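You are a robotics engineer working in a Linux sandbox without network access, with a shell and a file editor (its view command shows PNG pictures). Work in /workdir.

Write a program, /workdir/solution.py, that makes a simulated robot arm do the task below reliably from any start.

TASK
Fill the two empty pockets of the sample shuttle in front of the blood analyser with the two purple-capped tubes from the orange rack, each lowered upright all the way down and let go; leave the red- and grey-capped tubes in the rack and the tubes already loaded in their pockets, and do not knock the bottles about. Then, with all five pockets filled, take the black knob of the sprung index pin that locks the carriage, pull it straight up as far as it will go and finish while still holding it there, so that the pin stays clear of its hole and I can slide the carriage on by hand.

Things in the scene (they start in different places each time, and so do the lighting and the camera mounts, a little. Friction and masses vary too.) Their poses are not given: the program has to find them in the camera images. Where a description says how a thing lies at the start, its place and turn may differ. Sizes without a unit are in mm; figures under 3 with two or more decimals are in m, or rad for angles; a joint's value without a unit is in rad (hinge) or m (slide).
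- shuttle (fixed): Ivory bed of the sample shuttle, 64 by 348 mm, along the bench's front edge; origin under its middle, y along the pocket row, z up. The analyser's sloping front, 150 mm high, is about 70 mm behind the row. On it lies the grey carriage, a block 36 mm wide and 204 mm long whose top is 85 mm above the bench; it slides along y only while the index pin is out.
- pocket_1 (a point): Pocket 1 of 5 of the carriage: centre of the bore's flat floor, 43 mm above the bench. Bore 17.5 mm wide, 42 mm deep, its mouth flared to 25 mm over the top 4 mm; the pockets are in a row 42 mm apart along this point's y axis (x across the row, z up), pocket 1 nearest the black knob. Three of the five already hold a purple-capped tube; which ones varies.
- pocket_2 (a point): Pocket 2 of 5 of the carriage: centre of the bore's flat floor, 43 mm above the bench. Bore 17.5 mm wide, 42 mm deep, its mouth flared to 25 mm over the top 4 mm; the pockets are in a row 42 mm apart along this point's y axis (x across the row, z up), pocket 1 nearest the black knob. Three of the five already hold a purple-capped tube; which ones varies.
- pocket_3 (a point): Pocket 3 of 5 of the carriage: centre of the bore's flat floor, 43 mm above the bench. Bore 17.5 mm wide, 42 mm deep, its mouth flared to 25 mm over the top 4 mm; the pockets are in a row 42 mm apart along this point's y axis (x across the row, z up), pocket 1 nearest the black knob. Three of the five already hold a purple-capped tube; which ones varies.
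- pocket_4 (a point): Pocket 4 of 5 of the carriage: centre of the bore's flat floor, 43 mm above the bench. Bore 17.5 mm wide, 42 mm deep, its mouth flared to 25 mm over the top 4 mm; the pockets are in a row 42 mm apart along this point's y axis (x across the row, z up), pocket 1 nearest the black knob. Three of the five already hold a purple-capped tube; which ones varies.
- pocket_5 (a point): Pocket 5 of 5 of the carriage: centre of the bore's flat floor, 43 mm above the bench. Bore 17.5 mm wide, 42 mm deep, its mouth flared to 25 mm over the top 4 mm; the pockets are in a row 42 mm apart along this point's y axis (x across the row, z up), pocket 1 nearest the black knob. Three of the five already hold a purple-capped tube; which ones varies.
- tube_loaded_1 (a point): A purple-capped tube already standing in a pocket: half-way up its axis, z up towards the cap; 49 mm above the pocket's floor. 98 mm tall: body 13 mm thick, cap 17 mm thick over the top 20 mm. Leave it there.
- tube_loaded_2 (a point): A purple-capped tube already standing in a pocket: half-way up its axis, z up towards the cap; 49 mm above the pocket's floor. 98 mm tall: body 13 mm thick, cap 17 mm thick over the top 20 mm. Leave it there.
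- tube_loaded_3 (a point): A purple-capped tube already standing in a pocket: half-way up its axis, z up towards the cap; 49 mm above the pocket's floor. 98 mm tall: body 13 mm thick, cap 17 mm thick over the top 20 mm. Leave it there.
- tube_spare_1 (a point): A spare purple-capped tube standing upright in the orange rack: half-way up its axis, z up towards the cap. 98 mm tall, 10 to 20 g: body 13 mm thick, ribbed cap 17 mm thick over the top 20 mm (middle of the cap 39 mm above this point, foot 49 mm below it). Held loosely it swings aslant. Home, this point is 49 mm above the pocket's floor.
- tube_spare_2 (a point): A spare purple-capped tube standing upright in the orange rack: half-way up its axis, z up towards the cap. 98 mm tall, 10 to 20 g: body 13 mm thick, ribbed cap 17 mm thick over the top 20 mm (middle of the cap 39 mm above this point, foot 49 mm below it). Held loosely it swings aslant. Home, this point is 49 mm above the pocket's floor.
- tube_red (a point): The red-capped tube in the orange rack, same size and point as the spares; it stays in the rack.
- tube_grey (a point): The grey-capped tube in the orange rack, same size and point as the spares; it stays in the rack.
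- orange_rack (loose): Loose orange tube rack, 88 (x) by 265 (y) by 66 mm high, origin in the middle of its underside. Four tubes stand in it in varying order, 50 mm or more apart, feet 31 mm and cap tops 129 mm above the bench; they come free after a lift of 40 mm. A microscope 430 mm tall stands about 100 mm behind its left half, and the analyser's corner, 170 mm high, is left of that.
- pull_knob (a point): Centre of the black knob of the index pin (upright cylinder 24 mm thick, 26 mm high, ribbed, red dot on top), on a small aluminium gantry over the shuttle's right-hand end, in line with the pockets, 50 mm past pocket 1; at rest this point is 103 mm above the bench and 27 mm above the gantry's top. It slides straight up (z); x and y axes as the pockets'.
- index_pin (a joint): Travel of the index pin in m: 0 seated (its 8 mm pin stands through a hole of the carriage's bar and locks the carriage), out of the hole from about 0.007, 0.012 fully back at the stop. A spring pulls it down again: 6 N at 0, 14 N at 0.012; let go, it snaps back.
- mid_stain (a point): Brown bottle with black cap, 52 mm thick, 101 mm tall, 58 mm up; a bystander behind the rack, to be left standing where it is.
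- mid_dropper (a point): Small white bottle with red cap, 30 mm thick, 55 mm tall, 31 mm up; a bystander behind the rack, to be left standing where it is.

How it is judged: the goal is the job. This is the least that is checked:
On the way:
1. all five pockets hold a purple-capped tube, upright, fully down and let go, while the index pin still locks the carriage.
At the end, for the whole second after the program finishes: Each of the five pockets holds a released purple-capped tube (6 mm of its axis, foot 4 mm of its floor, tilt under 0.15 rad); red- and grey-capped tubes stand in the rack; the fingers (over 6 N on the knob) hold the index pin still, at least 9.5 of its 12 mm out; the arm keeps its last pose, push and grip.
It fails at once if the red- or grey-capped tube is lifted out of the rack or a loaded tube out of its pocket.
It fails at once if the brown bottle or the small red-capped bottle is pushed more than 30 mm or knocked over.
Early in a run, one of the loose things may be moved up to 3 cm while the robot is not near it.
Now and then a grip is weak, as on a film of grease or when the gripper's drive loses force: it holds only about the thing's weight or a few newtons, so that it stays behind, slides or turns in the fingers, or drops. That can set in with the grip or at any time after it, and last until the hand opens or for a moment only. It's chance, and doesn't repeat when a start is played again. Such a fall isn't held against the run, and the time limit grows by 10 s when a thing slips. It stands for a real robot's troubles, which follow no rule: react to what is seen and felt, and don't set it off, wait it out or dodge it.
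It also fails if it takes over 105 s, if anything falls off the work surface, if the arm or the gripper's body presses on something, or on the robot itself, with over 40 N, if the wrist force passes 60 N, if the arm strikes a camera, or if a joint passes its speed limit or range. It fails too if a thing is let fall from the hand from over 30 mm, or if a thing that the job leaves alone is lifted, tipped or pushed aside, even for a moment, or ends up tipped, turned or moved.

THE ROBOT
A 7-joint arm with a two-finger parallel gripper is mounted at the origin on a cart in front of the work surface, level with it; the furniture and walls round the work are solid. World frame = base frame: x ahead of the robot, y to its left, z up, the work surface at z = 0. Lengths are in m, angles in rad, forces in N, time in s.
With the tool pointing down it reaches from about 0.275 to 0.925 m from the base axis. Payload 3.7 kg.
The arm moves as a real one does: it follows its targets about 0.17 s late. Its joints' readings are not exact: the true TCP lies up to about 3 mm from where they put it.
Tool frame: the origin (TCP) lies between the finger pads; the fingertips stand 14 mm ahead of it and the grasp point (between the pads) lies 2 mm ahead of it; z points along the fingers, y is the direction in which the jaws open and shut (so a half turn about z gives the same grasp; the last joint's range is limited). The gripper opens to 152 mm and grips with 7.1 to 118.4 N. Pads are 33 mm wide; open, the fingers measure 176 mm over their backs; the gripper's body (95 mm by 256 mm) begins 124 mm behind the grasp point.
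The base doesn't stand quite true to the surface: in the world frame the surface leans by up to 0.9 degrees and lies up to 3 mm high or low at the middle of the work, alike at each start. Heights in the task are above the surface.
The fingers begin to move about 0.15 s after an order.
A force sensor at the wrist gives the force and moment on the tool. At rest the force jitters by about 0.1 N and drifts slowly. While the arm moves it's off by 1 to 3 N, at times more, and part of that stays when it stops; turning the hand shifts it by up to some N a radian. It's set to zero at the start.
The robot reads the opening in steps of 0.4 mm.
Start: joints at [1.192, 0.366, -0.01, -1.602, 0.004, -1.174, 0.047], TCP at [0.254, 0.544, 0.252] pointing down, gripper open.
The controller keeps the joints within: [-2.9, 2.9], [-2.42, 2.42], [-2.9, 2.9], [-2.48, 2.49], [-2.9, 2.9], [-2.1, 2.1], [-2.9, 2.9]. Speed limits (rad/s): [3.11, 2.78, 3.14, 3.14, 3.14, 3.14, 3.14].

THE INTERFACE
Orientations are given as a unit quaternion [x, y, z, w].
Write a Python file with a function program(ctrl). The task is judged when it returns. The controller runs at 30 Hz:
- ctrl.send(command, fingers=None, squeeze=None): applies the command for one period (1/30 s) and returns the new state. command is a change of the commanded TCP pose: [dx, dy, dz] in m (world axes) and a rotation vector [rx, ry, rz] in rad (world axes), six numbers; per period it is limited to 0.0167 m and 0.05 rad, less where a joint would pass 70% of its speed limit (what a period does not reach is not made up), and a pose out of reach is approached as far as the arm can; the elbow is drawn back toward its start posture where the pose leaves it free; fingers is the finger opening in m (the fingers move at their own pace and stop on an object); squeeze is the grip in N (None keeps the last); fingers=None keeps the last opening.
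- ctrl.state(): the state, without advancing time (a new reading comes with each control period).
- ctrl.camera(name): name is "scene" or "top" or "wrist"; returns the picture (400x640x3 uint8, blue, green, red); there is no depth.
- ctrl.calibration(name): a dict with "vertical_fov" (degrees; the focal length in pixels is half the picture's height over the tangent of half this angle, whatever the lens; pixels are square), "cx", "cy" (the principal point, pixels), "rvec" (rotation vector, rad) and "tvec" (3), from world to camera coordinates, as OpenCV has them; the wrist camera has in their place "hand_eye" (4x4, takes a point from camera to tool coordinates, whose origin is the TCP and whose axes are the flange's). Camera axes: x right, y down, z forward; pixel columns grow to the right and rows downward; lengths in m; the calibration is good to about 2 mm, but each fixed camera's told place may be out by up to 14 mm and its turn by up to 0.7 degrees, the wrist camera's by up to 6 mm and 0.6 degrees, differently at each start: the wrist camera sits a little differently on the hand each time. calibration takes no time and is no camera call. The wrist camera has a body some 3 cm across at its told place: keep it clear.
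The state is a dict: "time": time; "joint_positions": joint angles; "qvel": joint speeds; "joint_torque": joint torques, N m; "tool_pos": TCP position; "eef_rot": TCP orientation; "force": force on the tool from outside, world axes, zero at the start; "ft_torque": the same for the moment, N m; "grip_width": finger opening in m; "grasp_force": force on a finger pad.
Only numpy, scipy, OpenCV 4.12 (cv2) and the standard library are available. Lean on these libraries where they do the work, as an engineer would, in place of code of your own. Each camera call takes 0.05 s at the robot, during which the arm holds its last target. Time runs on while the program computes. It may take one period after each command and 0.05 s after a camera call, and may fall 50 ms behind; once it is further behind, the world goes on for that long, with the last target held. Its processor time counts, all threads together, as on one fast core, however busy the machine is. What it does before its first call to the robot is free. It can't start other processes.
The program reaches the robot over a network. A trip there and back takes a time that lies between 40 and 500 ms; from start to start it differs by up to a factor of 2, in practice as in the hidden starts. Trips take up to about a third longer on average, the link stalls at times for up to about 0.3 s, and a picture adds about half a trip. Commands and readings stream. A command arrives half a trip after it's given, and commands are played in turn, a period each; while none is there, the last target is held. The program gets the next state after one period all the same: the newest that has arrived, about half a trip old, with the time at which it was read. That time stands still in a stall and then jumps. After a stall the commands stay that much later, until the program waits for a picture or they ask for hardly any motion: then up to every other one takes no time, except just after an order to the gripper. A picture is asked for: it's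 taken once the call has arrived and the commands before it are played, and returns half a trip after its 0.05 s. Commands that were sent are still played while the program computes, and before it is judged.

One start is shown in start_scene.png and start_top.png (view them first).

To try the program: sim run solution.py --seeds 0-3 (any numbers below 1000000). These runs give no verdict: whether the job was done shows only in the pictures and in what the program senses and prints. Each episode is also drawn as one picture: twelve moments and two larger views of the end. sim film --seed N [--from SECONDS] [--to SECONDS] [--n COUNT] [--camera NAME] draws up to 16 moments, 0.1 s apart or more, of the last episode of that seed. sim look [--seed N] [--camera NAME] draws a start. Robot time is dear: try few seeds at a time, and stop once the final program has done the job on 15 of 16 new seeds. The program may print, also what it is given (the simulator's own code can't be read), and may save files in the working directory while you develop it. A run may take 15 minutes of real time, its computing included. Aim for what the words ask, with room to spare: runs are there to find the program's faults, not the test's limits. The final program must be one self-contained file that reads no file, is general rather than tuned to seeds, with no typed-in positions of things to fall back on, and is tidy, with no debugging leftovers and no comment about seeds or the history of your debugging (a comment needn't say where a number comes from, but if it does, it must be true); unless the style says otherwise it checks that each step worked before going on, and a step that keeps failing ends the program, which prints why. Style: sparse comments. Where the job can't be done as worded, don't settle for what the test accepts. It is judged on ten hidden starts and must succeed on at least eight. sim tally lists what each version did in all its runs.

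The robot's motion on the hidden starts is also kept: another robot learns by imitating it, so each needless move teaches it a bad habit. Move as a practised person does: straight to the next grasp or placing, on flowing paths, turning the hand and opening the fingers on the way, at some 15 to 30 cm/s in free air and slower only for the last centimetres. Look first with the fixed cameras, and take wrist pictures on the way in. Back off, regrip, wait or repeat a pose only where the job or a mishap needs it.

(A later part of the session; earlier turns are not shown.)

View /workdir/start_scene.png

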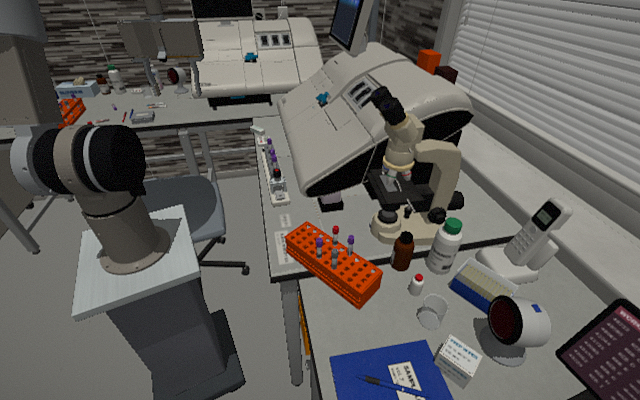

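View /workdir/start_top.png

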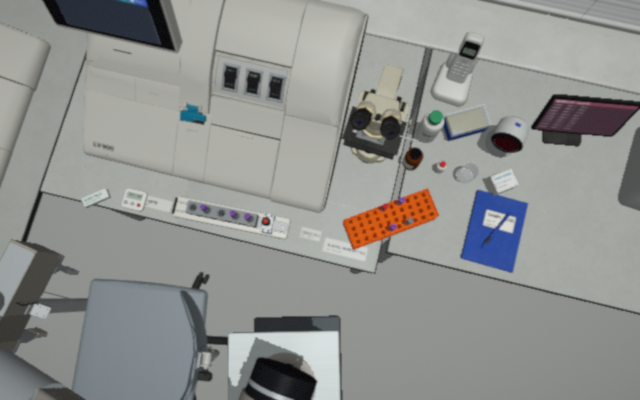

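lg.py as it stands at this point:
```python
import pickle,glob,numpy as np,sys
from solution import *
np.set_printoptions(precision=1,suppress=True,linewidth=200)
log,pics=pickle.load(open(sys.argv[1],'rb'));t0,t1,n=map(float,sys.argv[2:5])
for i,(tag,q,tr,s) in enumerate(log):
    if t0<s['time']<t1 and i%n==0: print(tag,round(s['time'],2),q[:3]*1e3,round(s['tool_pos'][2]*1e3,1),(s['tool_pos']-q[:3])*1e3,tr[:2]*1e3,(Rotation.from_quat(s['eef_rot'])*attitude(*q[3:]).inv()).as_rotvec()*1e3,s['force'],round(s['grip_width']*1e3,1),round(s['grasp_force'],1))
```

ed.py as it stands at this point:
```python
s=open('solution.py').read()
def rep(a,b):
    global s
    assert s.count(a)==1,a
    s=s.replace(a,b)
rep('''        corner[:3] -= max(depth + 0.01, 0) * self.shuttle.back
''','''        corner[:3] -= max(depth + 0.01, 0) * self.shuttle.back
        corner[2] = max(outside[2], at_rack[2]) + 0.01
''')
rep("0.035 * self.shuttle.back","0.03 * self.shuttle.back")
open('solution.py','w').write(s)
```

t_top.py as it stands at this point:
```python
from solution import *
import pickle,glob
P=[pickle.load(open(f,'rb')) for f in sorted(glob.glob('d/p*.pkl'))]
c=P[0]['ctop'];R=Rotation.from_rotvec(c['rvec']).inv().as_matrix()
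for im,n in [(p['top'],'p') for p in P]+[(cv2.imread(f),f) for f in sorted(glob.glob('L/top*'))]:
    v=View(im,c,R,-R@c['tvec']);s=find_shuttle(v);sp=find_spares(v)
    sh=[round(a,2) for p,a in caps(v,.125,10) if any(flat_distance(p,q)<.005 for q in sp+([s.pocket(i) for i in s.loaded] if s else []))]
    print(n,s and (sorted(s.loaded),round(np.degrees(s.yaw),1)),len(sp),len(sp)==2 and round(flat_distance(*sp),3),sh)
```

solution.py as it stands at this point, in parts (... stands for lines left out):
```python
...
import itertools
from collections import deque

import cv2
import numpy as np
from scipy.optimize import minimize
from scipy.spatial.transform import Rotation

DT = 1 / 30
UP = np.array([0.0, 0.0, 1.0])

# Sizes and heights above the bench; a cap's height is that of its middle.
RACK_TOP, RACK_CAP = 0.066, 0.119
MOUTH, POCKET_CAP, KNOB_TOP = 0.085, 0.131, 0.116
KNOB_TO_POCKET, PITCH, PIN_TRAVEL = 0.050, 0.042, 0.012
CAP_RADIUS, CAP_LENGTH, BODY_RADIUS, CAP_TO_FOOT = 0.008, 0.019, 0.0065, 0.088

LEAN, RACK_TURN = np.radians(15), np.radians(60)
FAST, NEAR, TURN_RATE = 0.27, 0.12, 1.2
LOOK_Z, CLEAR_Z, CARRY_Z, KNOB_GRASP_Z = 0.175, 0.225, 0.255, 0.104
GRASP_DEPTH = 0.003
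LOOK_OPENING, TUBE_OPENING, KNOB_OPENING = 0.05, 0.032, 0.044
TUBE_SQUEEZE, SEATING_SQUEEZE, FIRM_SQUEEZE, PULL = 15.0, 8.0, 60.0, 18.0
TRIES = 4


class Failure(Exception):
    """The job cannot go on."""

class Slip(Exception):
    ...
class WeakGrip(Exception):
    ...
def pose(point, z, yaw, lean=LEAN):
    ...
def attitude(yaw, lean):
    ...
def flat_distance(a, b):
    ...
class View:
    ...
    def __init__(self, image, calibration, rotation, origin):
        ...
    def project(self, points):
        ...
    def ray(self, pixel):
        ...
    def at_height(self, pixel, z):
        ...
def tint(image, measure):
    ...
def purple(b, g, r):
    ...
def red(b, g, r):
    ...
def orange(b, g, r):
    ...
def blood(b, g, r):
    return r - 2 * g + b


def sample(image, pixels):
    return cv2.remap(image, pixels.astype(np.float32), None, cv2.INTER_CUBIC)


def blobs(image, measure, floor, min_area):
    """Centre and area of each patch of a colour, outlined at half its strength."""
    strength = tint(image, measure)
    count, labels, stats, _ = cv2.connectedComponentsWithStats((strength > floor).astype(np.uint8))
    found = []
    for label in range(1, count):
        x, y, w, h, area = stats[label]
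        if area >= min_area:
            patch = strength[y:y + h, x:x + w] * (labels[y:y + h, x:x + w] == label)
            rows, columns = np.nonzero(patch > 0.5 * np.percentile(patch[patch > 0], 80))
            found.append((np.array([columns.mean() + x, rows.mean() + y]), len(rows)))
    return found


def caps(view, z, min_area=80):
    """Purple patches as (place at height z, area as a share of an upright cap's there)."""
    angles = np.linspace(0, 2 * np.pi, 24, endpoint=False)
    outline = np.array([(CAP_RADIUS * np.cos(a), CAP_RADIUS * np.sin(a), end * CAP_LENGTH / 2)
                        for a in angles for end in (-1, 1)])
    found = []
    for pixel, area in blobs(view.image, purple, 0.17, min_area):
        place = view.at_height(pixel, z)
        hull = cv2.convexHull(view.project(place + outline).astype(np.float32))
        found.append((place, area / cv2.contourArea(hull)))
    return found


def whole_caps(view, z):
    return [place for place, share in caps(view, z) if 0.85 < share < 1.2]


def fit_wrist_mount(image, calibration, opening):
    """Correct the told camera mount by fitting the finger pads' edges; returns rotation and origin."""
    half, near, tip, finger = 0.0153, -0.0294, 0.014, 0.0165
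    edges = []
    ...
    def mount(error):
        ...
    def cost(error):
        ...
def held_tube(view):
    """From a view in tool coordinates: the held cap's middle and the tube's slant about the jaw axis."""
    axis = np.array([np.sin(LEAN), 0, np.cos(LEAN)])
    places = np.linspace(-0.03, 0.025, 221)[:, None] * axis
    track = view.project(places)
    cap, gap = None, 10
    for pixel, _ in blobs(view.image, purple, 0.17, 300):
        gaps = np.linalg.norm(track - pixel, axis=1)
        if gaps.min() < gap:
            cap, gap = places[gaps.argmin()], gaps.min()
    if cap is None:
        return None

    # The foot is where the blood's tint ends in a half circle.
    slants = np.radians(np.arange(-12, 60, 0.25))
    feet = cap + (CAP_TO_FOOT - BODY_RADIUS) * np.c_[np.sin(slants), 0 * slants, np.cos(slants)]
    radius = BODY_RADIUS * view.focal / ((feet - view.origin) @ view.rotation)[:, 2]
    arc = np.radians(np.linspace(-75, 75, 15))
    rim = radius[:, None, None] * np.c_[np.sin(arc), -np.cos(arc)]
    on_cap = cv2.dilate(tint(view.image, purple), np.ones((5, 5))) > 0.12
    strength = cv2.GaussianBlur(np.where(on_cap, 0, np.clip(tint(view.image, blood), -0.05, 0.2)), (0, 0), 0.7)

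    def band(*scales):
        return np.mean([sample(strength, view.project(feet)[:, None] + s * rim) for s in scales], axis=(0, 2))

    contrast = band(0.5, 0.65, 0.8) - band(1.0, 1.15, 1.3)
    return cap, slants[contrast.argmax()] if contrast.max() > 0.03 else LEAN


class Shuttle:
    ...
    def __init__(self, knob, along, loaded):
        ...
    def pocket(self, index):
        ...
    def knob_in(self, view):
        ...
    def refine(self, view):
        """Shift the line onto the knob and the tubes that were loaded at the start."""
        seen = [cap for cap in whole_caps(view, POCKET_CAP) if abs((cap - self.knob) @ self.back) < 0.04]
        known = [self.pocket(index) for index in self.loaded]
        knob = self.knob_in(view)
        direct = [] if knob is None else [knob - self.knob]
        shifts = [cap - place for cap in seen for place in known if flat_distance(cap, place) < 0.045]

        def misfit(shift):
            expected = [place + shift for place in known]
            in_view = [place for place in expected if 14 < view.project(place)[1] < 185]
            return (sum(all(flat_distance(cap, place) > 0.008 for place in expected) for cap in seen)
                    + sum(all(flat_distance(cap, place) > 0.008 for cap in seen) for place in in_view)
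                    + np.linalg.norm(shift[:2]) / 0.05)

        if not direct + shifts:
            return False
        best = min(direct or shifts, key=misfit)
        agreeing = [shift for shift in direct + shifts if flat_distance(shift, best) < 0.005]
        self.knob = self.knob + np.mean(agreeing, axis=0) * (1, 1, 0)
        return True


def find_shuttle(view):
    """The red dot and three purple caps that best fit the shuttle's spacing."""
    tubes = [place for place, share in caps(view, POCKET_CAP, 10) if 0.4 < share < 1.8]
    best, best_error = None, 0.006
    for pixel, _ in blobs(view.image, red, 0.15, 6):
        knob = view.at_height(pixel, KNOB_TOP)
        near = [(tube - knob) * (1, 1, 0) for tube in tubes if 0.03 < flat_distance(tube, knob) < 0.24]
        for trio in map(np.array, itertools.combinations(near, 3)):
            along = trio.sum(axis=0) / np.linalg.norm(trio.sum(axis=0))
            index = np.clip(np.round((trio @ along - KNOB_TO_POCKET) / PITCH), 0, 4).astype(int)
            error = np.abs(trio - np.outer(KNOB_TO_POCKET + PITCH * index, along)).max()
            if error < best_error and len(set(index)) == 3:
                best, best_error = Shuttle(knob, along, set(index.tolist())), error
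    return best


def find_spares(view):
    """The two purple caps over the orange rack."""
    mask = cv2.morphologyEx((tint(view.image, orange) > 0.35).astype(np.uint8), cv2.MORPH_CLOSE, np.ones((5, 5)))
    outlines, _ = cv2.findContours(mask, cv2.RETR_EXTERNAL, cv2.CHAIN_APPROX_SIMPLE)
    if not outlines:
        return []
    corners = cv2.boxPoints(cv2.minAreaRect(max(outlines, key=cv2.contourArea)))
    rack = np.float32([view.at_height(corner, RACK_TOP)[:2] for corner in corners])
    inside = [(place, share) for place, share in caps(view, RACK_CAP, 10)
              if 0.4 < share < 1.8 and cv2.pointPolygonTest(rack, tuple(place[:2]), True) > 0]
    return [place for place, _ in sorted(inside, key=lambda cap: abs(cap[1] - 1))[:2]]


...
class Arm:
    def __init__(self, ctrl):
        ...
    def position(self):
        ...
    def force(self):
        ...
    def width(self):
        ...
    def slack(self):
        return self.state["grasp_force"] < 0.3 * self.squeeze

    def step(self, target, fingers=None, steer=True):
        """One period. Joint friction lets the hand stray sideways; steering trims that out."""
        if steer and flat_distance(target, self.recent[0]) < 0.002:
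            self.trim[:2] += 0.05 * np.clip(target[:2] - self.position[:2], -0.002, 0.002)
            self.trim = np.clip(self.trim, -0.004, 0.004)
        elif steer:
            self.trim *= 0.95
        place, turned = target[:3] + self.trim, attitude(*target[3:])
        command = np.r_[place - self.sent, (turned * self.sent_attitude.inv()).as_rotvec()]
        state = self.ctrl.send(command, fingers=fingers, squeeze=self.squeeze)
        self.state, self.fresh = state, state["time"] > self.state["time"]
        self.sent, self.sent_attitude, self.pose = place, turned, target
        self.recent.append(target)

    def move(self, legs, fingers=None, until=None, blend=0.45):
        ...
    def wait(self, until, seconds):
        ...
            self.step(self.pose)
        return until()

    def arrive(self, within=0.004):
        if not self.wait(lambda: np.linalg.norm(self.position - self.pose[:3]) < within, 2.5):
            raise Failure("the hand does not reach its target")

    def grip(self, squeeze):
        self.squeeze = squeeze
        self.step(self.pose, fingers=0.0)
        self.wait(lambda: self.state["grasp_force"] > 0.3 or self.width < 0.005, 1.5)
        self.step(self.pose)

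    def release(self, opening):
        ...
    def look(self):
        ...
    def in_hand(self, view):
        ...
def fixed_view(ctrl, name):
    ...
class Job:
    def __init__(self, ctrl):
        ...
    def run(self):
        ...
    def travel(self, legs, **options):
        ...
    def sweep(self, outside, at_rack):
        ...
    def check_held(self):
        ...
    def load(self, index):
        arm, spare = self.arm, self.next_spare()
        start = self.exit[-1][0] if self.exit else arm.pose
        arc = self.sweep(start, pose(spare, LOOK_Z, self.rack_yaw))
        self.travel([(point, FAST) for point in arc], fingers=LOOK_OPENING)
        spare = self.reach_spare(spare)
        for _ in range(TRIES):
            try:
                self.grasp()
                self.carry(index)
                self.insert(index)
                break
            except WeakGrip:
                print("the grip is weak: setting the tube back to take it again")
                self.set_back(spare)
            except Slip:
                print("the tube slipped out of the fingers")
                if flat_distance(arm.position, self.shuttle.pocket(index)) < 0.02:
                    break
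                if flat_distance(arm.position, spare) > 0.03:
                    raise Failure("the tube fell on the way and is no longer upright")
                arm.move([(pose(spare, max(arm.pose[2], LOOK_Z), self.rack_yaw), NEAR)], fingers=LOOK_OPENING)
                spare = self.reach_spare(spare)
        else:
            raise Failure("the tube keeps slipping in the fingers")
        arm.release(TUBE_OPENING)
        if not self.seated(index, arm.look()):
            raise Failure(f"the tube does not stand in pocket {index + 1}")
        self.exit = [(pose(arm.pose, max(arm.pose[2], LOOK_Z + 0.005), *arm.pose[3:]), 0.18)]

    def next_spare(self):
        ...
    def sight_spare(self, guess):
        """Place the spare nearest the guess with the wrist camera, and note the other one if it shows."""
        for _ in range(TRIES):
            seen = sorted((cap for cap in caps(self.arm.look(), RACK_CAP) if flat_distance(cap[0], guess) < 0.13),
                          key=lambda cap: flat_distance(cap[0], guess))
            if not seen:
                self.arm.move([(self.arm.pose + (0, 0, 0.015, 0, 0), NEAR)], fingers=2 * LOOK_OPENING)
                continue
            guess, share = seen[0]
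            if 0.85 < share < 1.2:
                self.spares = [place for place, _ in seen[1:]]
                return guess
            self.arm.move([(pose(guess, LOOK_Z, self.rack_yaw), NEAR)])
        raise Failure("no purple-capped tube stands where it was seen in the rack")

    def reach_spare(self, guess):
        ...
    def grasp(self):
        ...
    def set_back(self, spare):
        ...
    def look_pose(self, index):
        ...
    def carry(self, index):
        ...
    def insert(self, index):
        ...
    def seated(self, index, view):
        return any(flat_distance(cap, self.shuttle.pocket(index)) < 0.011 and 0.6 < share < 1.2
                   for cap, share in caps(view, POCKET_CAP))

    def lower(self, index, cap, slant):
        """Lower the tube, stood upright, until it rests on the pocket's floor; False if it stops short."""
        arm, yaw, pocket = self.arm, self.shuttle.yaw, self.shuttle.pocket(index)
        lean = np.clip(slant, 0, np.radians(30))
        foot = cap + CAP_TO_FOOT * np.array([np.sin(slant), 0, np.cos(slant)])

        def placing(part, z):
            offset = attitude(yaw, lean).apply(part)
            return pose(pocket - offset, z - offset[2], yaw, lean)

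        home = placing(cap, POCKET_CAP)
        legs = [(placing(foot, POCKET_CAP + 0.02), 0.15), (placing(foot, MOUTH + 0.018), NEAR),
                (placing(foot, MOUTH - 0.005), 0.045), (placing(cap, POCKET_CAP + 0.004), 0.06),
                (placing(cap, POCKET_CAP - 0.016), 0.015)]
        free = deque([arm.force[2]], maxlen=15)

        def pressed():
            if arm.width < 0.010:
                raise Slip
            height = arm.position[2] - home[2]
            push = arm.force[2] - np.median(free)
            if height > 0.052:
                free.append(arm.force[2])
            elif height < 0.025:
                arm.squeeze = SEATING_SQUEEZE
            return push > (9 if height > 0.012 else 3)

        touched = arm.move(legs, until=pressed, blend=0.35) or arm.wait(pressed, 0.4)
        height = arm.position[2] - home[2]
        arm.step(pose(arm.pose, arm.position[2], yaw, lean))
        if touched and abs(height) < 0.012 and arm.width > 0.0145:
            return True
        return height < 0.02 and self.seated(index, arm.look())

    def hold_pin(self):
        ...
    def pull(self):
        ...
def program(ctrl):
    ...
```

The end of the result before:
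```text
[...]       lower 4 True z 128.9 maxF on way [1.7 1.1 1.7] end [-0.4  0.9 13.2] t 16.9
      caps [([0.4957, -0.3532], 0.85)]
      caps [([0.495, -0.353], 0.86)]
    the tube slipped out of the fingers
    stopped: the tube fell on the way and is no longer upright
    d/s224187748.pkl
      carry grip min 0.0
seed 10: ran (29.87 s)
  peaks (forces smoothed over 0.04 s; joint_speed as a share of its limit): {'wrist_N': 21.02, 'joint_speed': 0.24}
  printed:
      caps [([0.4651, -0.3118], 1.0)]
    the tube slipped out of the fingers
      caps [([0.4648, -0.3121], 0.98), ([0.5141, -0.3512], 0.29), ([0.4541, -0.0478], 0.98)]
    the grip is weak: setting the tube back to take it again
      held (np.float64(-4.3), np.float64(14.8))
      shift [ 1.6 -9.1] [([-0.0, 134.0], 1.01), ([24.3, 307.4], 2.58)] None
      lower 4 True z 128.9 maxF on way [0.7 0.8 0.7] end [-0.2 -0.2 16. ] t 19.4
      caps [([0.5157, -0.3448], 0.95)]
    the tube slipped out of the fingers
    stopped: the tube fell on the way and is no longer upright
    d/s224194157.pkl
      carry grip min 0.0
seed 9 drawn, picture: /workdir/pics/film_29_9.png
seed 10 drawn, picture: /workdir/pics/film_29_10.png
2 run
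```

```bash
cd /workdir; python3 lg.py d/s224127721.pkl 12.2 17 3; echo; python3 lg.py d/s224194157.pkl 10 13.6 2 | cut -c1-60,120-; cat > p9.py <<'E'
import pickle,cv2,numpy as np
o=[p[1] for f in('d/s224187748.pkl','d/s224194157.pkl') for p in pickle.load(open(f,'rb'))[1] if p[0] in('sight_spare','insert')]
o=[cv2.resize(i[:300,170:500],None,fx=1.15,fy=1.15) for i in o];o+=[o[0]*0]*(-len(o)%5)
g=np.vstack([np.hstack(o[i:i+5]) for i in range(0,len(o),5)])
e=np.vstack([cv2.imread('pics/film_29_%d.png'%s)[675:] for s in(9,10)]);e=np.pad(e,((0,0),(0,g.shape[1]-1200),(0,0)))
cv2.imwrite('a.png',np.vstack([g,e]))
E
python3 p9.py
```

View /workdir/a.png

```text
lower 12.3 [502.8 130.5 142.1] 171.4 [-0.2  0.5 29.3] [-0.9 -0.1] [-1.3 -0.2 -0.3] [1.7 3.6 0.8] 16.0 14.9
lower 12.39 [502.8 130.5 136.4] 167.0 [-0.3  0.5 30.6] [-0.8 -0.2] [-1.2 -0.2 -0.2] [-0.7  2.2 15.4] 16.0 14.8
insert 12.5 [502.8 130.5 167.1] 163.5 [ 3.   1.1 -3.7] [-0.9 -0.3] [ 0.1 -6.7 -1.3] [ 1.5  2.8 32. ] 16.0 14.9
insert 12.6 [502.8 130.5 168.7] 158.1 [  3.    1.2 -10.6] [-1.2 -0.5] [ 0.4 -6.9 -1.1] [ 0.7  3.  29.3] 15.6 15.0
insert 12.7 [502.8 130.5 174. ] 152.0 [  2.9   1.1 -21.9] [-1.5 -0.6] [ 0.3 -6.7 -1.1] [ 1.4  3.1 27.8] 15.6 15.0
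insert 12.8 [502.8 130.5 183.4] 146.1 [  2.9   0.9 -37.3] [-1.8 -0.8] [ 0.1 -6.5 -1.3] [ 2.5  2.9 26.1] 15.6 14.9
insert 12.89 [502.8 130.5 195. ] 145.1 [  1.8   0.4 -49.9] [-2.1 -0.9] [-0.8 -3.7 -1.8] [ 3.5  2.9 21.4] 15.2 15.0
insert 12.99 [502.8 130.5 207. ] 145.3 [ -1.8  -0.2 -61.7] [-2.2 -0.9] [-1.6  3.9 -0.8] [3.6 2.9 5.7] 15.2 15.0
insert 13.1 [502.8 130.5 219. ] 147.0 [ -6.4  -0.3 -72. ] [-1.9 -0.9] [-1.5 13.5 -1.3] [ 1.2  3.6 -1.6] 15.2 15.0
insert 13.2 [503.3 130.1 230.6] 154.5 [ -6.4   0.8 -76. ] [-1.6 -0.9] [ 0.4 13.1 -2.8] [ 1.6  3.5 -1.6] 15.2 15.0
insert 13.3 [505.6 128.1 240.3] 166.7 [ -6.8   3.1 -73.6] [-1.4 -0.9] [ 0.2  8.  -2.8] [2.7 4.4 0.6] 15.2 15.0
insert 13.39 [511.1 123.6 247. ] 178.9 [-11.1   7.3 -68.1] [-1.2 -0.7] [-3.3  4.4 -1.7] [ 1.   3.7 -0. ] 15.2 15.0
insert 13.49 [518.5 117.5 251.1] 192.0 [-17.7  13.1 -59.1] [-1.  -0.6] [-7.5  2.9 -1. ] [1.9 2.7 0. ] 15.2 15.0
insert 13.6 [524.5 112.4 253.6] 205.4 [-23.2  17.9 -48.2] [-0.9 -0.5] [-11.    2.8  -0.4] [2.  3.4 0.3] 15.2 15.0
insert 13.69 [527.4 110.  254.7] 215.9 [-25.1  19.8 -38.8] [-0.7 -0.5] [-12.3   2.8   0.3] [1.8 4.1 0.1] 15.2 15.0
insert 13.8 [528.1 109.4 255. ] 226.4 [-23.   19.6 -28.6] [-0.6 -0.4] [-11.4   2.2   2.4] [2.1 4.  0.9] 15.2 15.0
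insert 13.89 [528.1 109.4 255. ] 233.6 [-18.5  17.6 -21.4] [-0.5 -0.3] [-9.9  0.1  6.2] [1.6 4.7 0.4] 15.2 15.0
insert 14.0 [528.1 109.4 255. ] 241.3 [-10.7  10.6 -13.7] [-0.5 -0.3] [-9.2 -7.   7.6] [2.2 3.7 1.6] 15.2 15.0
insert 14.1 [528.1 109.4 255. ] 243.4 [ -4.7   3.5 -11.6] [-0.4 -0.2] [-9.5 -7.2  5.7] [2.  2.3 0.6] 15.2 15.0
insert 14.19 [528.1 109.4 255. ] 242.8 [ -2.    0.6 -12.2] [-0.2 -0.4] [-6.2 -3.6  2.3] [2.5 2.9 0.4] 15.2 15.0
insert 14.29 [528.1 109.4 255. ] 242.0 [ -0.9  -0.4 -13. ] [ 0.1 -0.4] [-4.1 -0.6  0.8] [2.3 3.2 0. ] 15.2 15.0
insert 14.39 [528.1 109.4 255. ] 241.8 [ -0.6  -0.4 -13.2] [ 0.2 -0.4] [-2.9  0.3  0.3] [2.2 3.3 0.1] 15.2 15.0
insert 14.49 [528.1 109.4 255. ] 241.9 [ -0.3  -0.7 -13.1] [ 0.2 -0.3] [-2.2  0.3 -0.6] [2.2 3.6 0.4] 15.2 15.0
insert 14.59 [528.1 109.4 255. ] 241.9 [ -0.   -1.1 -13.1] [ 0.3 -0.2] [-1.9  0.2 -1.6] [2.3 3.6 0.6] 15.2 15.0
insert 14.7 [528.1 109.4 255. ] 241.9 [  0.3  -1.5 -13.1] [0.3 0. ] [-1.7  0.3 -2.6] [2.1 3.4 0.3] 15.2 15.0
insert 14.75 [528.1 109.4 255. ] 241.8 [  0.5  -1.7 -13.2] [0.2 0.3] [-1.6  0.4 -3. ] [ 2.2  3.4 -0. ] 15.2 15.0
insert 14.9 [528.1 109.4 255. ] 241.8 [  0.9  -2.3 -13.2] [0.1 0.5] [-1.5  0.5 -4.4] [ 2.   3.6 -0.1] 15.2 15.0
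insert 14.99 [528.1 109.4 255. ] 241.8 [  1.   -2.6 -13.2] [-0.   0.8] [-1.5  0.5 -5. ] [1.9 3.3 0.1] 15.2 15.0
insert 15.09 [528.1 109.4 255. ] 241.7 [  1.   -2.  -13.3] [-0.2  1.1] [-1.7  0.4 -3.8] [2.3 3.4 0.2] 15.2 15.0
insert 15.19 [528.1 109.4 255. ] 241.7 [  0.8  -1.  -13.3] [-0.3  1.4] [-1.9  0.4 -2. ] [1.8 3.6 0.3] 15.2 15.0
insert 15.3 [528.1 109.4 255. ] 241.7 [  0.5  -0.1 -13.3] [-0.4  1.5] [-2.   0.4 -0.3] [1.9 3.5 0.5] 15.2 15.0
insert 15.39 [528.1 109.4 255. ] 241.8 [  0.3   0.9 -13.2] [-0.5  1.5] [-0.9  0.5  0.1] [1.8 3.6 0. ] 15.2 15.0
insert 15.5 [528.1 109.4 255. ] 241.8 [  0.2   1.4 -13.2] [-0.5  1.3] [-1.   0.5  1. ] [1.9 3.6 0.4] 15.2 15.0
insert 15.6 [528.1 109.4 255. ] 241.8 [  0.    1.7 -13.2] [-0.6  1.1] [-1.2  0.5  1.6] [2.  3.5 0.2] 15.2 15.0
insert 15.7 [528.1 109.4 255. ] 241.8 [ -0.1   1.9 -13.2] [-0.6  0.8] [-1.3  0.5  2. ] [2.1 3.4 0. ] 15.2 15.0
insert 15.79 [528.1 109.4 255. ] 241.8 [ -0.1   1.9 -13.2] [-0.6  0.5] [-1.5  0.5  1.9] [2.  3.3 0.2] 15.2 15.0
insert 15.89 [528.1 109.4 255. ] 241.8 [ -0.2   1.8 -13.2] [-0.5  0.2] [-1.6  0.6  1.2] [2.1 3.6 0.3] 15.2 15.0
insert 16.0 [528.1 109.4 255. ] 241.8 [ -0.2   1.5 -13.2] [-0.5 -0. ] [-1.8  0.6  0.7] [ 2.3  3.7 -0. ] 15.2 15.0
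insert 16.1 [528.1 109.4 255. ] 241.8 [ -0.2   1.2 -13.2] [-0.5 -0.3] [-2.   0.6  0.1] [2.  3.2 0.1] 15.2 15.0
insert 16.19 [528.1 109.4 255. ] 241.9 [ -0.2   1.4 -13.1] [-0.4 -0.5] [-0.7  0.7 -1.2] [ 2.1  3.4 -0.2] 15.2 15.0
insert 16.29 [528.1 109.4 255. ] 241.9 [ -0.2   1.1 -13.1] [-0.4 -0.7] [-0.9  0.7 -1.9] [1.9 3.3 0.1] 15.2 15.0

reach_spare 10.05 [ 465.1 -311.8  216.2] 217.0 [-1.   0.7  0
reach_spare 10.12 [ 465.1 -311.8  214.2] 217.0 [-1.   0.7  2
reach_spare 10.18 [ 465.  -311.8  209.5] 217.0 [-1.   0.7  7
reach_spare 10.24 [ 465.  -311.9  202.5] 217.0 [-1.   0.7 14
reach_spare 10.32 [ 465.  -311.9  194.5] 217.0 [-0.8  0.8 22
reach_spare 10.37 [ 464.9 -311.9  186.5] 216.6 [-1.   1.2 30
reach_spare 10.45 [ 464.9 -312.   178.5] 214.5 [-2.1  2.3 36
reach_spare 10.5 [ 464.9 -312.   170.6] 212.7 [-1.9  1.4 42.
reach_spare 10.58 [ 464.9 -312.1  163.1] 206.1 [-1.8 -0.5 43
reach_spare 10.65 [ 464.8 -312.1  156.5] 198.1 [-1.4 -0.6 41
reach_spare 10.72 [ 464.8 -312.1  150.7] 189.0 [-1.1 -0.3 38
reach_spare 10.78 [ 464.8 -312.1  145.3] 180.2 [-0.9 -0.1 34
reach_spare 10.85 [ 464.8 -312.1  140. ] 172.0 [-0.6 -0.1 32
reach_spare 10.92 [ 464.8 -312.1  134.7] 164.5 [-0.4 -0.1 29
reach_spare 10.98 [ 464.8 -312.1  129.3] 157.8 [-0.1 -0.1 28
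reach_spare 11.05 [ 464.8 -312.1  124.1] 151.8 [ 0.1 -0.1 27
reach_spare 11.12 [ 464.8 -312.1  119.8] 146.4 [ 0.4 -0.1 26
reach_spare 11.18 [ 464.8 -312.1  117.1] 141.1 [ 0.6 -0.1 24
reach_spare 11.25 [ 464.8 -312.1  116.1] 135.8 [ 0.8 -0.1 19
reach_spare 11.32 [ 464.8 -312.1  116. ] 130.5 [ 0.8 -0.1 14
reach_spare 11.38 [ 464.8 -312.1  116. ] 125.6 [0.8 0.  9.6]
reach_spare 11.45 [ 464.8 -312.1  116. ] 121.4 [0.6 0.1 5.4]
reach_spare 11.52 [ 464.8 -312.1  116. ] 118.6 [0.5 0.2 2.6]
grasp 11.58 [ 464.8 -312.1  116. ] 117.3 [0.4 0.2 1.3] [ 0.1
grasp 11.65 [ 464.8 -312.1  116. ] 116.9 [0.6 0.1 0.9] [ 0. 
grasp 11.71 [ 464.8 -312.1  116. ] 116.8 [0.6 0.1 0.8] [-0. 
grasp 11.78 [ 464.8 -312.1  116. ] 116.6 [0.7 0.2 0.6] [-0.1
grasp 11.85 [ 464.8 -312.1  116. ] 116.4 [0.7 0.4 0.4] [-0.2
grasp 11.91 [ 464.8 -312.1  116. ] 116.2 [0.8 0.5 0.2] [-0.2
grasp 11.98 [ 464.8 -312.1  116. ] 116.1 [0.8 0.7 0.1] [-0.3
carry 12.05 [ 464.8 -312.1  116.1] 116.1 [ 1.   0.6 -0. ] [-
carry 12.12 [ 464.8 -312.1  116.6] 116.0 [ 1.2  0.6 -0.5] [-
carry 12.18 [ 464.8 -312.1  118. ] 115.7 [ 1.   0.9 -2.2] [-
set_back 12.25 [ 464.8 -312.1  117.7] 115.4 [ 0.3  0.9 -2.3]
set_back 12.32 [ 464.8 -312.1  116.7] 115.2 [-0.1  0.7 -1.5]
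set_back 12.38 [ 464.8 -312.1  116.1] 115.1 [-0.3  0.5 -0.9]
set_back 12.45 [ 464.8 -312.1  116. ] 115.1 [-0.5  0.2 -0.9]
set_back 12.52 [ 464.8 -312.1  116. ] 115.2 [-0.6 -0.  -0.8]
set_back 12.58 [ 464.8 -312.1  116. ] 115.6 [-0.6 -0.4 -0.4]
set_back 12.65 [ 464.8 -312.1  116. ] 116.0 [-0.4 -0.5 -0. ]
set_back 12.71 [ 464.8 -312.1  116. ] 116.2 [-0.3 -0.6  0.2]
set_back 12.78 [ 464.8 -312.1  116. ] 116.5 [-0.1 -0.7  0.5]
grasp 12.85 [ 464.8 -312.1  116. ] 116.4 [-0.5 -0.3  0.4] [-
grasp 12.91 [ 464.8 -312.1  116. ] 116.3 [-0.8 -0.1  0.3] [-
grasp 12.96 [ 464.8 -312.1  116. ] 116.4 [-0.8  0.   0.4] [-
grasp 12.96 [ 464.8 -312.1  116. ] 116.4 [-0.8  0.   0.4] [-
grasp 13.1 [ 464.8 -312.1  116. ] 116.6 [-0.3 -0.3  0.6] [-0
grasp 13.18 [ 464.8 -312.1  116. ] 116.7 [-0.2 -0.4  0.7] [-
grasp 13.23 [ 464.8 -312.1  116. ] 116.7 [-0.1 -0.3  0.7] [-
grasp 13.31 [ 464.8 -312.1  116. ] 116.7 [-0.1 -0.4  0.7] [-
carry 13.38 [ 464.8 -312.1  116.1] 116.7 [-0.1 -0.4  0.6] [-
carry 13.45 [ 464.8 -312.1  116.6] 116.7 [ 0.  -0.4  0.1] [-
carry 13.51 [ 464.8 -312.1  118. ] 116.7 [ 0.1 -0.4 -1.3] [-
carry 13.58 [ 464.8 -312.1  120.6] 116.7 [ 0.2 -0.4 -3.9] [-
```

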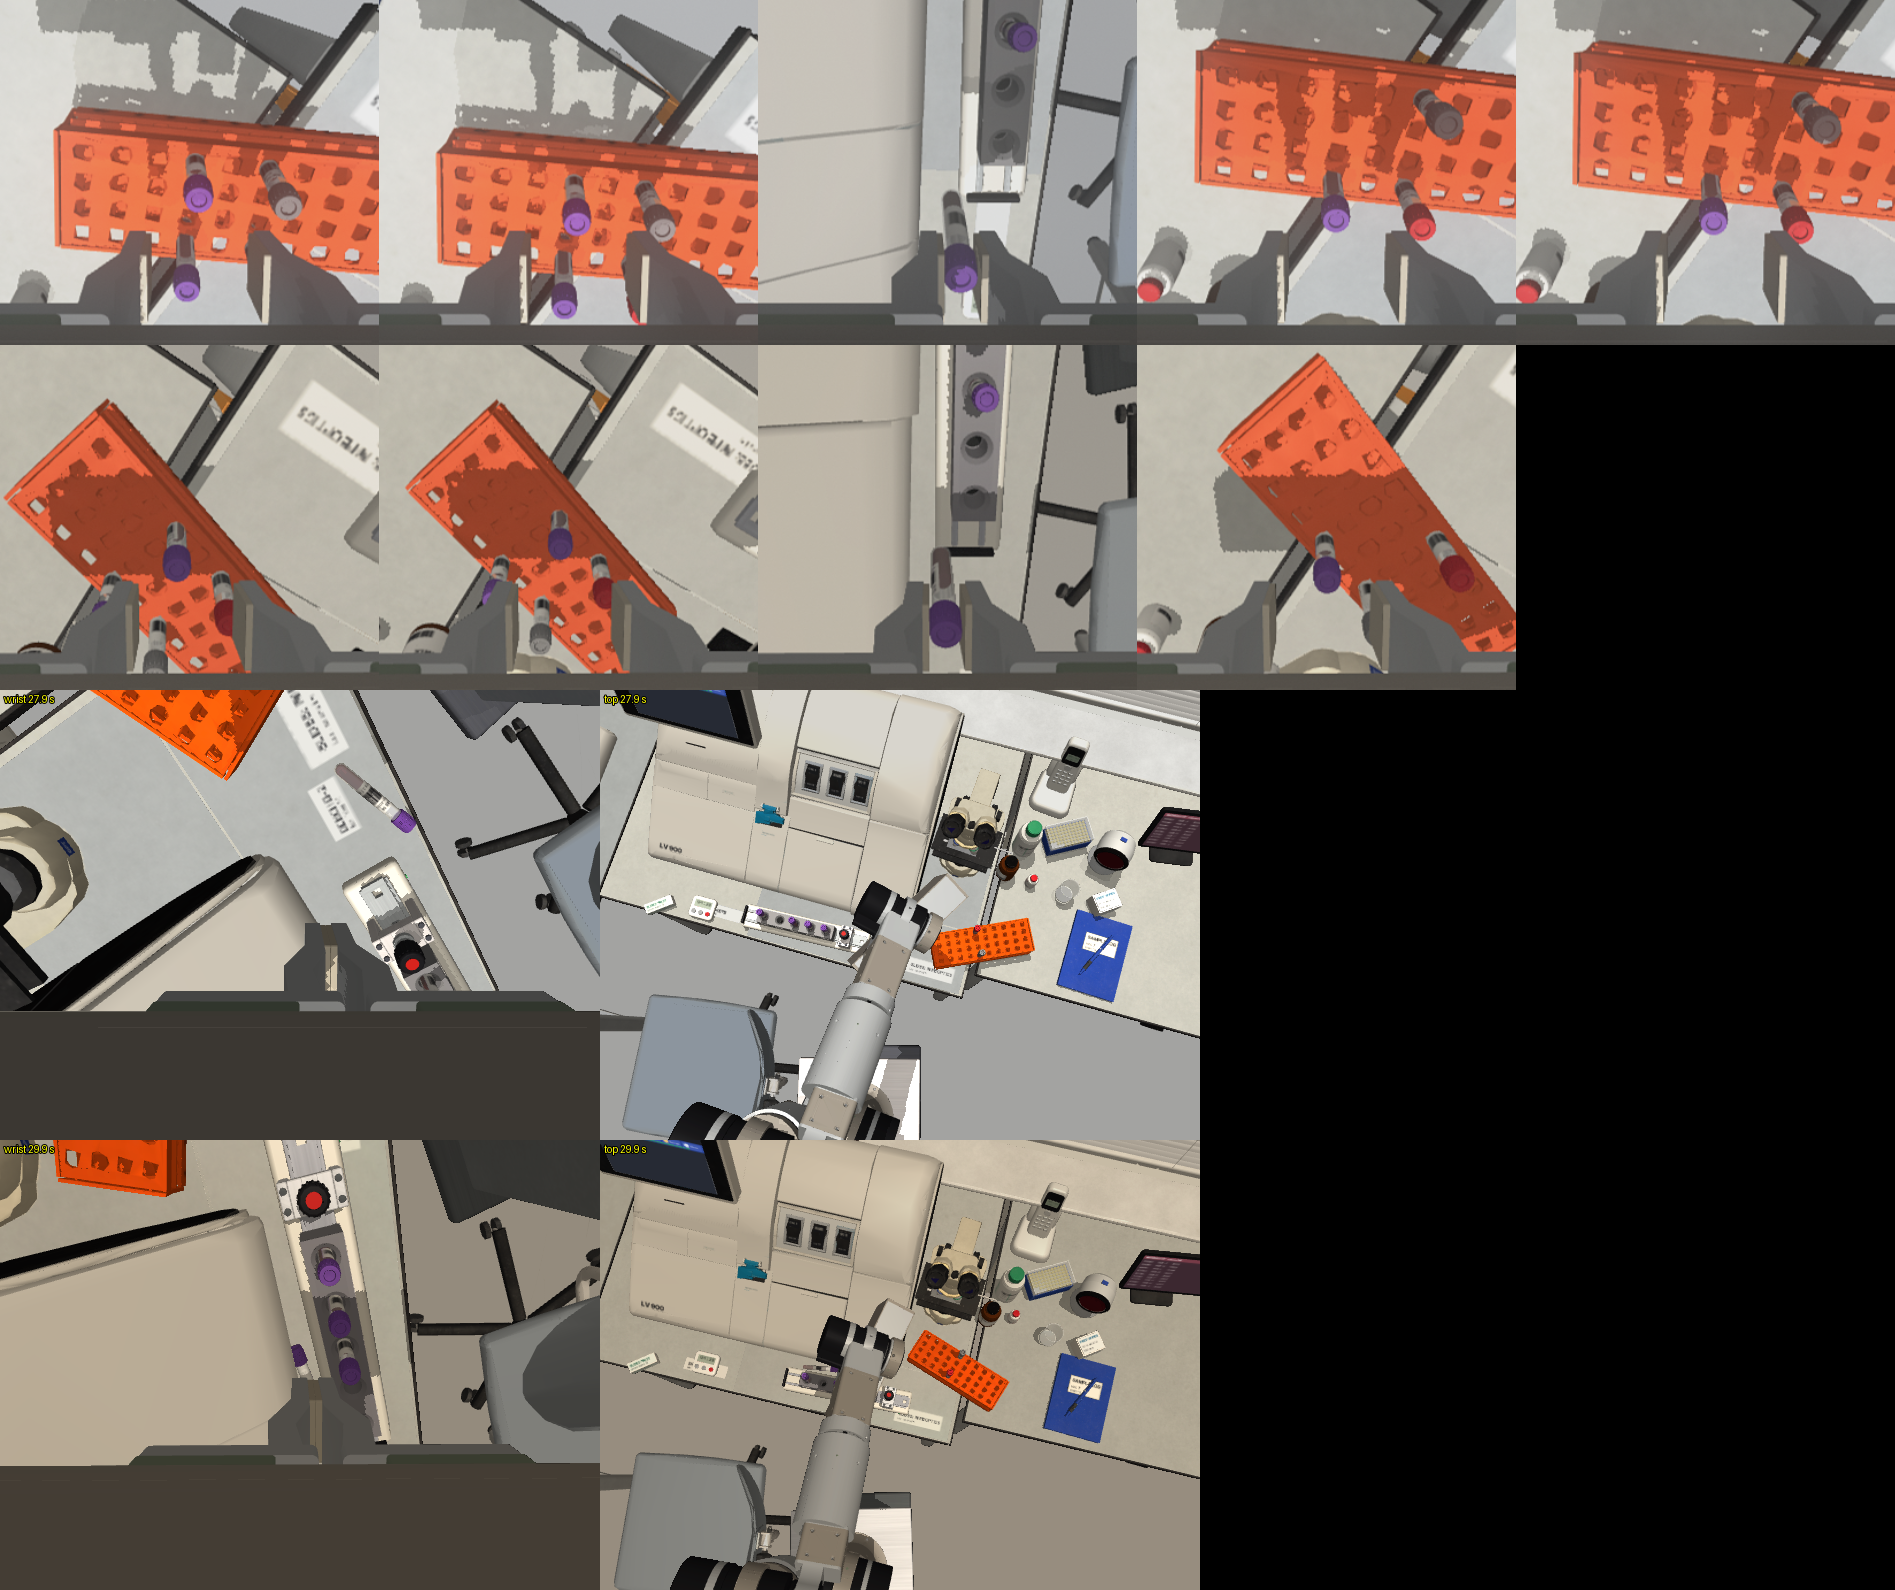

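```bash
cd /workdir; python3 lg.py d/s224194157.pkl 11.9 12.8 1 | awk '{print $1,$2,$(NF-4),$(NF-3),$(NF-2),$(NF-1),$NF}'; cat > p9.py <<'E'
import pickle,cv2,numpy as np
from solution import *
P=[p for p in pickle.load(open('d/s224187748.pkl','rb'))[1]]
o=[]
for i in(2,3,4):
    z=P[i][1][150:290,290:400];t=tint(z,purple);print(np.percentile(t[t>.1],[20,50,80]))
    o.append(np.vstack([z,cv2.applyColorMap((t*400).clip(0,255).astype(np.uint8),cv2.COLORMAP_JET)]))
cv2.imwrite('a.png',cv2.resize(np.hstack(o),None,fx=4,fy=4,interpolation=0))
E
python3 p9.py
```

View /workdir/a.png

```text
grasp 11.91 -0.8 0. ] 24.4 0.0
grasp 11.95 1.1 -0.6 0.3] 16.4 6.8
grasp 11.98 1.1 -0.8 1.8] 16.4 15.0
carry 12.01 1.4 -0.6 2.7] 16.4 15.0
carry 12.05 1.3 -0.8 3.6] 16.4 15.0
carry 12.08 1.2 -0.7 5.1] 16.4 15.0
carry 12.12 1.3 -0.7 6.5] 16.4 15.0
carry 12.15 1.5 -0.7 -0.5] 16.4 8.2
carry 12.18 1.5 -0.8 0.2] 16.8 2.5
set_back 12.22 1.4 -1.3 0.1] 16.8 0.8
set_back 12.25 1. -1. 0.1] 16.8 0.4
set_back 12.28 1.1 -1.3 -0.1] 16.8 0.3
set_back 12.32 1.1 -1.4 -0.3] 16.8 0.3
set_back 12.35 1.6 -1. -0.2] 16.8 0.3
set_back 12.38 1.1 -1.1 0.6] 16.4 8.0
set_back 12.42 1.4 -1. 1.5] 16.4 8.0
set_back 12.45 1.3 -0.8 2.4] 16.4 8.0
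set_back 12.48 1.3 -0.5 2.7] 16.4 8.0
set_back 12.52 1.1 -0.9 -0.1] 16.4 8.0
set_back 12.55 -1.2 -0. ] 16.4 8.0
set_back 12.58 -0.9 -0. ] 16.4 4.0
set_back 12.61 1.3 -0.8 -0.1] 16.4 3.1
set_back 12.65 1.3 -0.9 -0.2] 16.8 2.8
set_back 12.68 1.2 -1. -0.1] 16.8 2.8
set_back 12.71 1.4 -1. 0.1] 16.8 2.7
set_back 12.75 1.2 -0.9 0.4] 16.8 0.0
set_back 12.78 1.3 -0.9 0.5] 20.4 0.0
[0.23255815 0.30588236 0.49760298]
[0.27692309 0.34270886 0.52564102]
[0.25       0.37829912 0.49579462]
```

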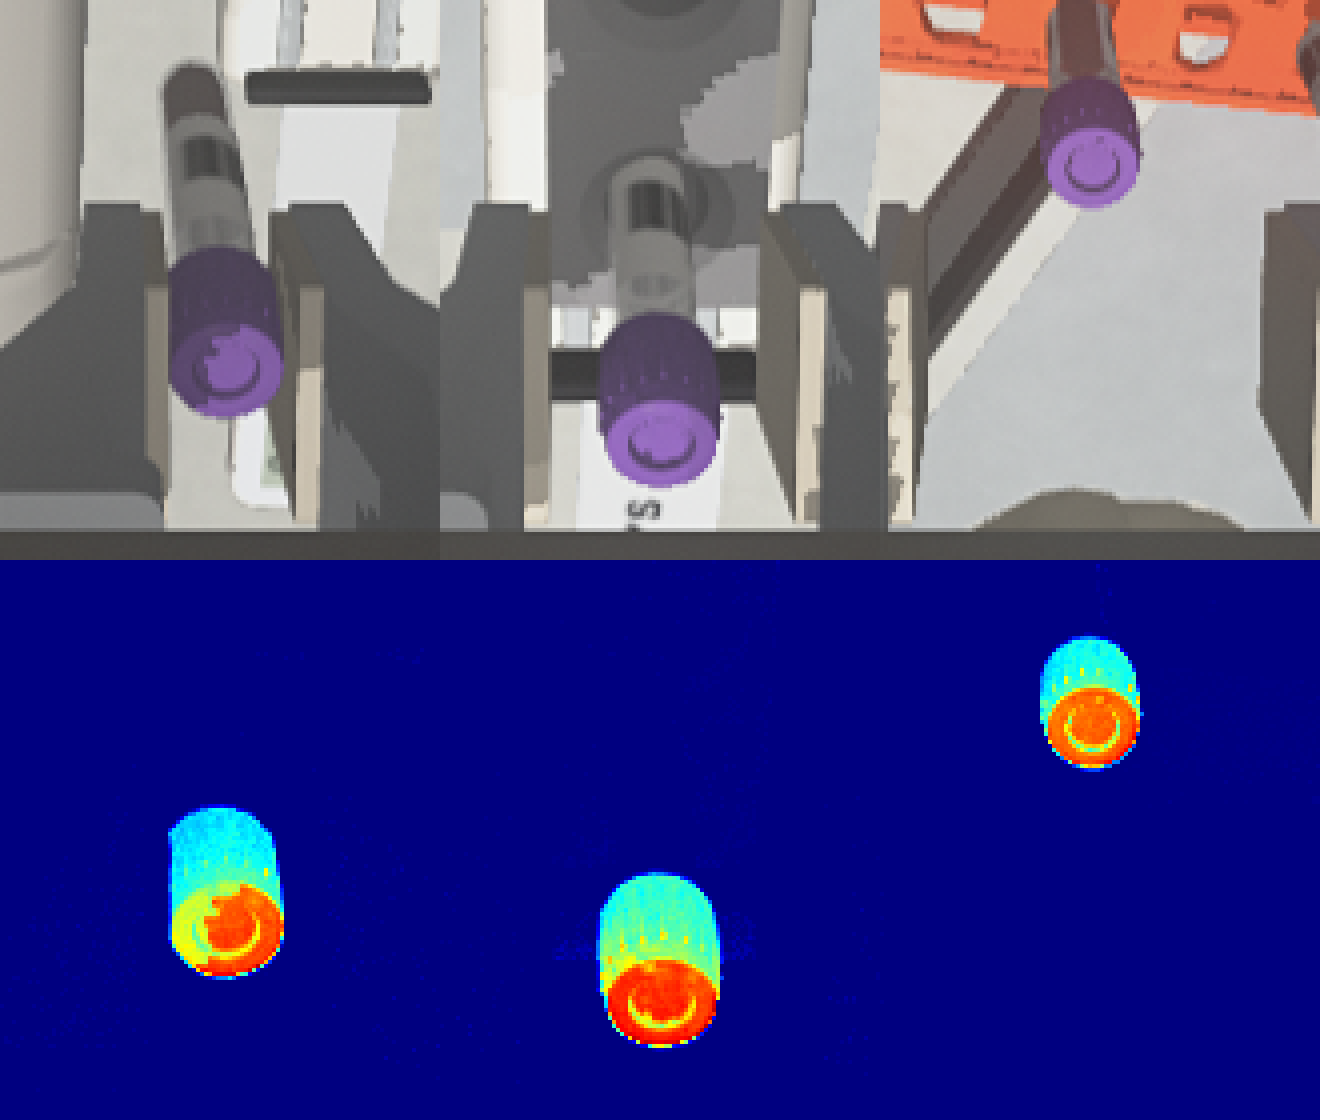

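```bash
cd /workdir; cat > ed.py <<'E'
s=open('solution.py').read()
def rep(a,b):
    global s
    assert s.count(a)==1,a
    s=s.replace(a,b)
rep('''        place, turned = target[:3] + self.trim, attitude(*target[3:])
        command = np.r_[place - self.sent, (turned * self.sent_attitude.inv()).as_rotvec()]
''','''        shift, turned = target[:3] + self.trim - self.sent, attitude(*target[3:])
        shift *= MAX_STEP / max(np.linalg.norm(shift), MAX_STEP)
        command = np.r_[shift, (turned * self.sent_attitude.inv()).as_rotvec()]
''')
rep("self.pose = place, turned, target","self.pose = self.sent + shift, turned, target")
rep("DT = 1 / 30\n","DT, MAX_STEP = 1 / 30, 0.016\n")
rep('''    def grip(self, squeeze):''','''    def halt(self, fingers=None):
        """Stop a descent by taking the target back up to where the hand is."""
        self.step(pose(self.pose, self.position[2], *self.pose[3:]), fingers)

    def grip(self, squeeze):''')
rep("        arm.step(pose(arm.pose, arm.position[2], yaw, lean))\n","        arm.halt()\n")
rep('''self.shuttle.pocket(index)) < 0.02:
''','''self.shuttle.pocket(index)) < 0.02:
                    arm.halt(TUBE_OPENING)
''')
rep("return height < 0.02 and","return height < 0.03 and")
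rep("(placing(foot, MOUTH - 0.005), 0.045), (placing(cap, POCKET_CAP + 0.004), 0.06),","(placing(foot, MOUTH - 0.005), 0.045), (placing(cap, POCKET_CAP + 0.004), 0.05),")
rep("= 15.0, 8.0, 60.0, 18.0","= 20.0, 8.0, 60.0, 18.0")
rep('''self.state["grasp_force"] < 0.3 * self.squeeze''','''self.state["grasp_force"] < 4.0''')
rep('''def blobs(image, measure, floor, min_area):
    """Centre and area of each patch of a colour, outlined at half its strength."""''','''def blobs(image, measure, floor, min_area, level=0.5):
    """Centre and area of each patch of a colour, outlined at a level relative to its full strength."""''')
rep("patch > 0.5 * np.percentile","patch > level * np.percentile")
rep('''def caps(view, z, min_area=80):''','''def cap_patches(image, close):
    """From close by a cap's shaded side counts; from afar its blurred rim must not."""
    return blobs(image, purple, 0.11, 80, 0.27) if close else blobs(image, purple, 0.17, 10)


def caps(view, z, close=True):''')
rep("in blobs(view.image, purple, 0.17, min_area):","in cap_patches(view.image, close):")
rep("for pixel, _ in blobs(view.image, purple, 0.17, 300):","for pixel, area in cap_patches(view.image, close=True):")
rep("if gaps.min() < gap:","if area > 400 and gaps.min() < gap:")
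rep("caps(view, POCKET_CAP, 10)","caps(view, POCKET_CAP, close=False)")
rep("caps(view, RACK_CAP, 10)","caps(view, RACK_CAP, close=False)")
rep("if 0.85 < share < 1.2]","if is_whole(share)]")
rep("if 0.85 < share < 1.2:","if is_whole(share):")
rep('''def whole_caps(view, z):
    return [place for place, share in caps(view, z) if is_whole(share)]
''','''def is_whole(share):
    return 0.87 < share < 1.25
''')
rep('''        seen = [cap for cap in whole_caps(view, POCKET_CAP) if abs((cap - self.knob) @ self.back) < 0.04]''','''        seen = [cap for cap, share in caps(view, POCKET_CAP)
                if is_whole(share) and abs((cap - self.knob) @ self.back) < 0.045]''')
rep("0.6 < share < 1.2\n","0.6 < share < 1.3\n")
open('solution.py','w').write(s)
E
python3 ed.py; sed -i 's/caps(v,.125,10)/caps(v,.125,False)/' t_top.py; python3 t_top.py | awk '{print $6}' | sort | uniq -c
cat > t_w.py <<'E'
from solution import *
import pickle,glob
for f in sorted(glob.glob('old/s*')+glob.glob('d/s*'))[4:]:
  o=[]
  for tag,im,cal,rot,org,mount,st in pickle.load(open(f,'rb'))[1]:
    v=View(im,cal,rot,org)
    if tag=='sight_spare':o.append(('R',[round(a,2) for p,a in caps(v,RACK_CAP)]))
    if tag=='insert':
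        h=held_tube(View(im,cal,*mount));o.append(('I',[round(a,2) for p,a in caps(v,POCKET_CAP)],h and float(round(np.degrees(h[1]),1))))
    if tag=='load':
        c=min(caps(v,POCKET_CAP),key=lambda c:flat_distance(c[0],st['tool_pos']));o.append(('S',round(c[1],2),float(round(flat_distance(c[0],st['tool_pos'])*1e3,1))))
  print(o)
E
python3 t_w.py
```

```text
     66 2
[('R', [1.0, 0.38]), ('I', [1.05, 1.03, 2.83], 14.8), ('I', [1.07, 1.61], None), ('R', [0.99]), ('I', [1.02, 1.3, 2.7], 14.8), ('I', [1.04], None)]
[('R', [1.04, 0.42]), ('I', [0.58, 1.08, 2.74], 15.0), ('I', [0.57, 1.07, 1.59], None), ('R', [1.04]), ('I', [1.08, 1.07, 1.23, 2.72], 14.8), ('I', [0.16, 1.07, 1.05], None)]
[('R', [1.03, 1.04]), ('I', [1.04, 1.05, 2.72], 15.0), ('I', [1.08, 1.59, 0.16], None), ('R', [1.02]), ('I', [1.04, 1.29, 2.66], 15.0), ('I', [1.03, 0.64], None)]
[('R', [1.0, 0.38]), ('I', [1.05, 1.03, 2.83], 14.8), ('I', [1.05, 1.05], 15.0), ('R', [1.0]), ('I', [1.03, 0.85, 2.72], 14.8), ('I', [1.06, 1.06, 0.08], 15.0)]
[('R', [1.04, 0.42]), ('I', [0.58, 1.08, 2.74], 15.0), ('I', [0.23, 1.06, 1.04], 15.0), ('R', [1.04]), ('I', [1.08, 1.08, 0.69, 2.72], 15.0), ('I', [0.24, 1.06, 1.07, 1.06], 15.0)]
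[('R', [1.03, 1.04]), ('I', [1.04, 1.05, 2.72], 15.0), ('I', [1.05, 1.06], 15.0), ('R', [1.01]), ('I', [1.04, 0.77, 2.61], 12.5), ('I', [1.07, 1.07], 29.2)]
[('R', [1.05, 0.95]), ('I', [1.05, 1.05, 2.79], 15.0), ('I', [0.44, 1.07, 1.06], 15.0), ('R', [1.01]), ('R', [1.01]), ('I', [1.04, 0.71, 2.64], 14.8), ('I', [1.07, 1.07], 29.8)]
[('R', [1.05, 1.02]), ('I', [1.05, 2.76], 14.0), ('S', 1.06, 3.8), ('R', [1.02]), ('I', [1.05, 1.03, 0.62, 2.71], 14.3), ('S', 1.06, 2.3)]
[('R', [1.03, 0.26]), ('I', [1.06, 2.67], 14.8), ('S', 1.04, 0.5), ('R', [1.03]), ('I', [1.03, 1.06, 0.6, 2.61], 14.8), ('S', 1.06, 1.2)]
[('R', [1.02, 1.02]), ('I', [1.04, 0.95, 2.78], 14.8), ('S', 1.07, 0.9), ('R', [1.01]), ('I', [0.77, 2.73], 15.0), ('S', 1.06, 0.9)]
[('R', [1.04]), ('I', [0.63, 2.6], 13.5), ('S', 1.07, 2.7), ('R', [1.02]), ('I', [0.69, 2.64], 15.0), ('S', 1.06, 1.1)]
[('R', [1.02, 1.03]), ('I', [0.8, 2.8, 0.25], 14.0), ('S', 1.06, 0.6), ('R', [1.03]), ('I', [0.91, 2.74], 14.5), ('S', 1.06, 0.6)]
[('R', [1.04, 1.01]), ('I', [1.05, 1.06, 2.72], 14.5), ('S', 1.07, 2.9), ('R', [1.05]), ('I', [0.54, 2.65], 15.2), ('S', 1.07, 1.9)]
[('R', [1.02, 0.99]), ('I', [1.06, 2.73], 14.8), ('S', 1.05, 2.7), ('R', [0.98]), ('I', [1.07, 1.07, 0.84, 2.64], 15.2), ('S', 1.06, 1.1)]
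[('R', [1.04, 1.05]), ('I', [1.08, 0.75, 2.72], 15.5), ('S', 1.07, 3.8), ('R', [1.02]), ('I', [1.08, 0.73, 2.72], 15.5), ('S', 1.07, 3.6)]
```

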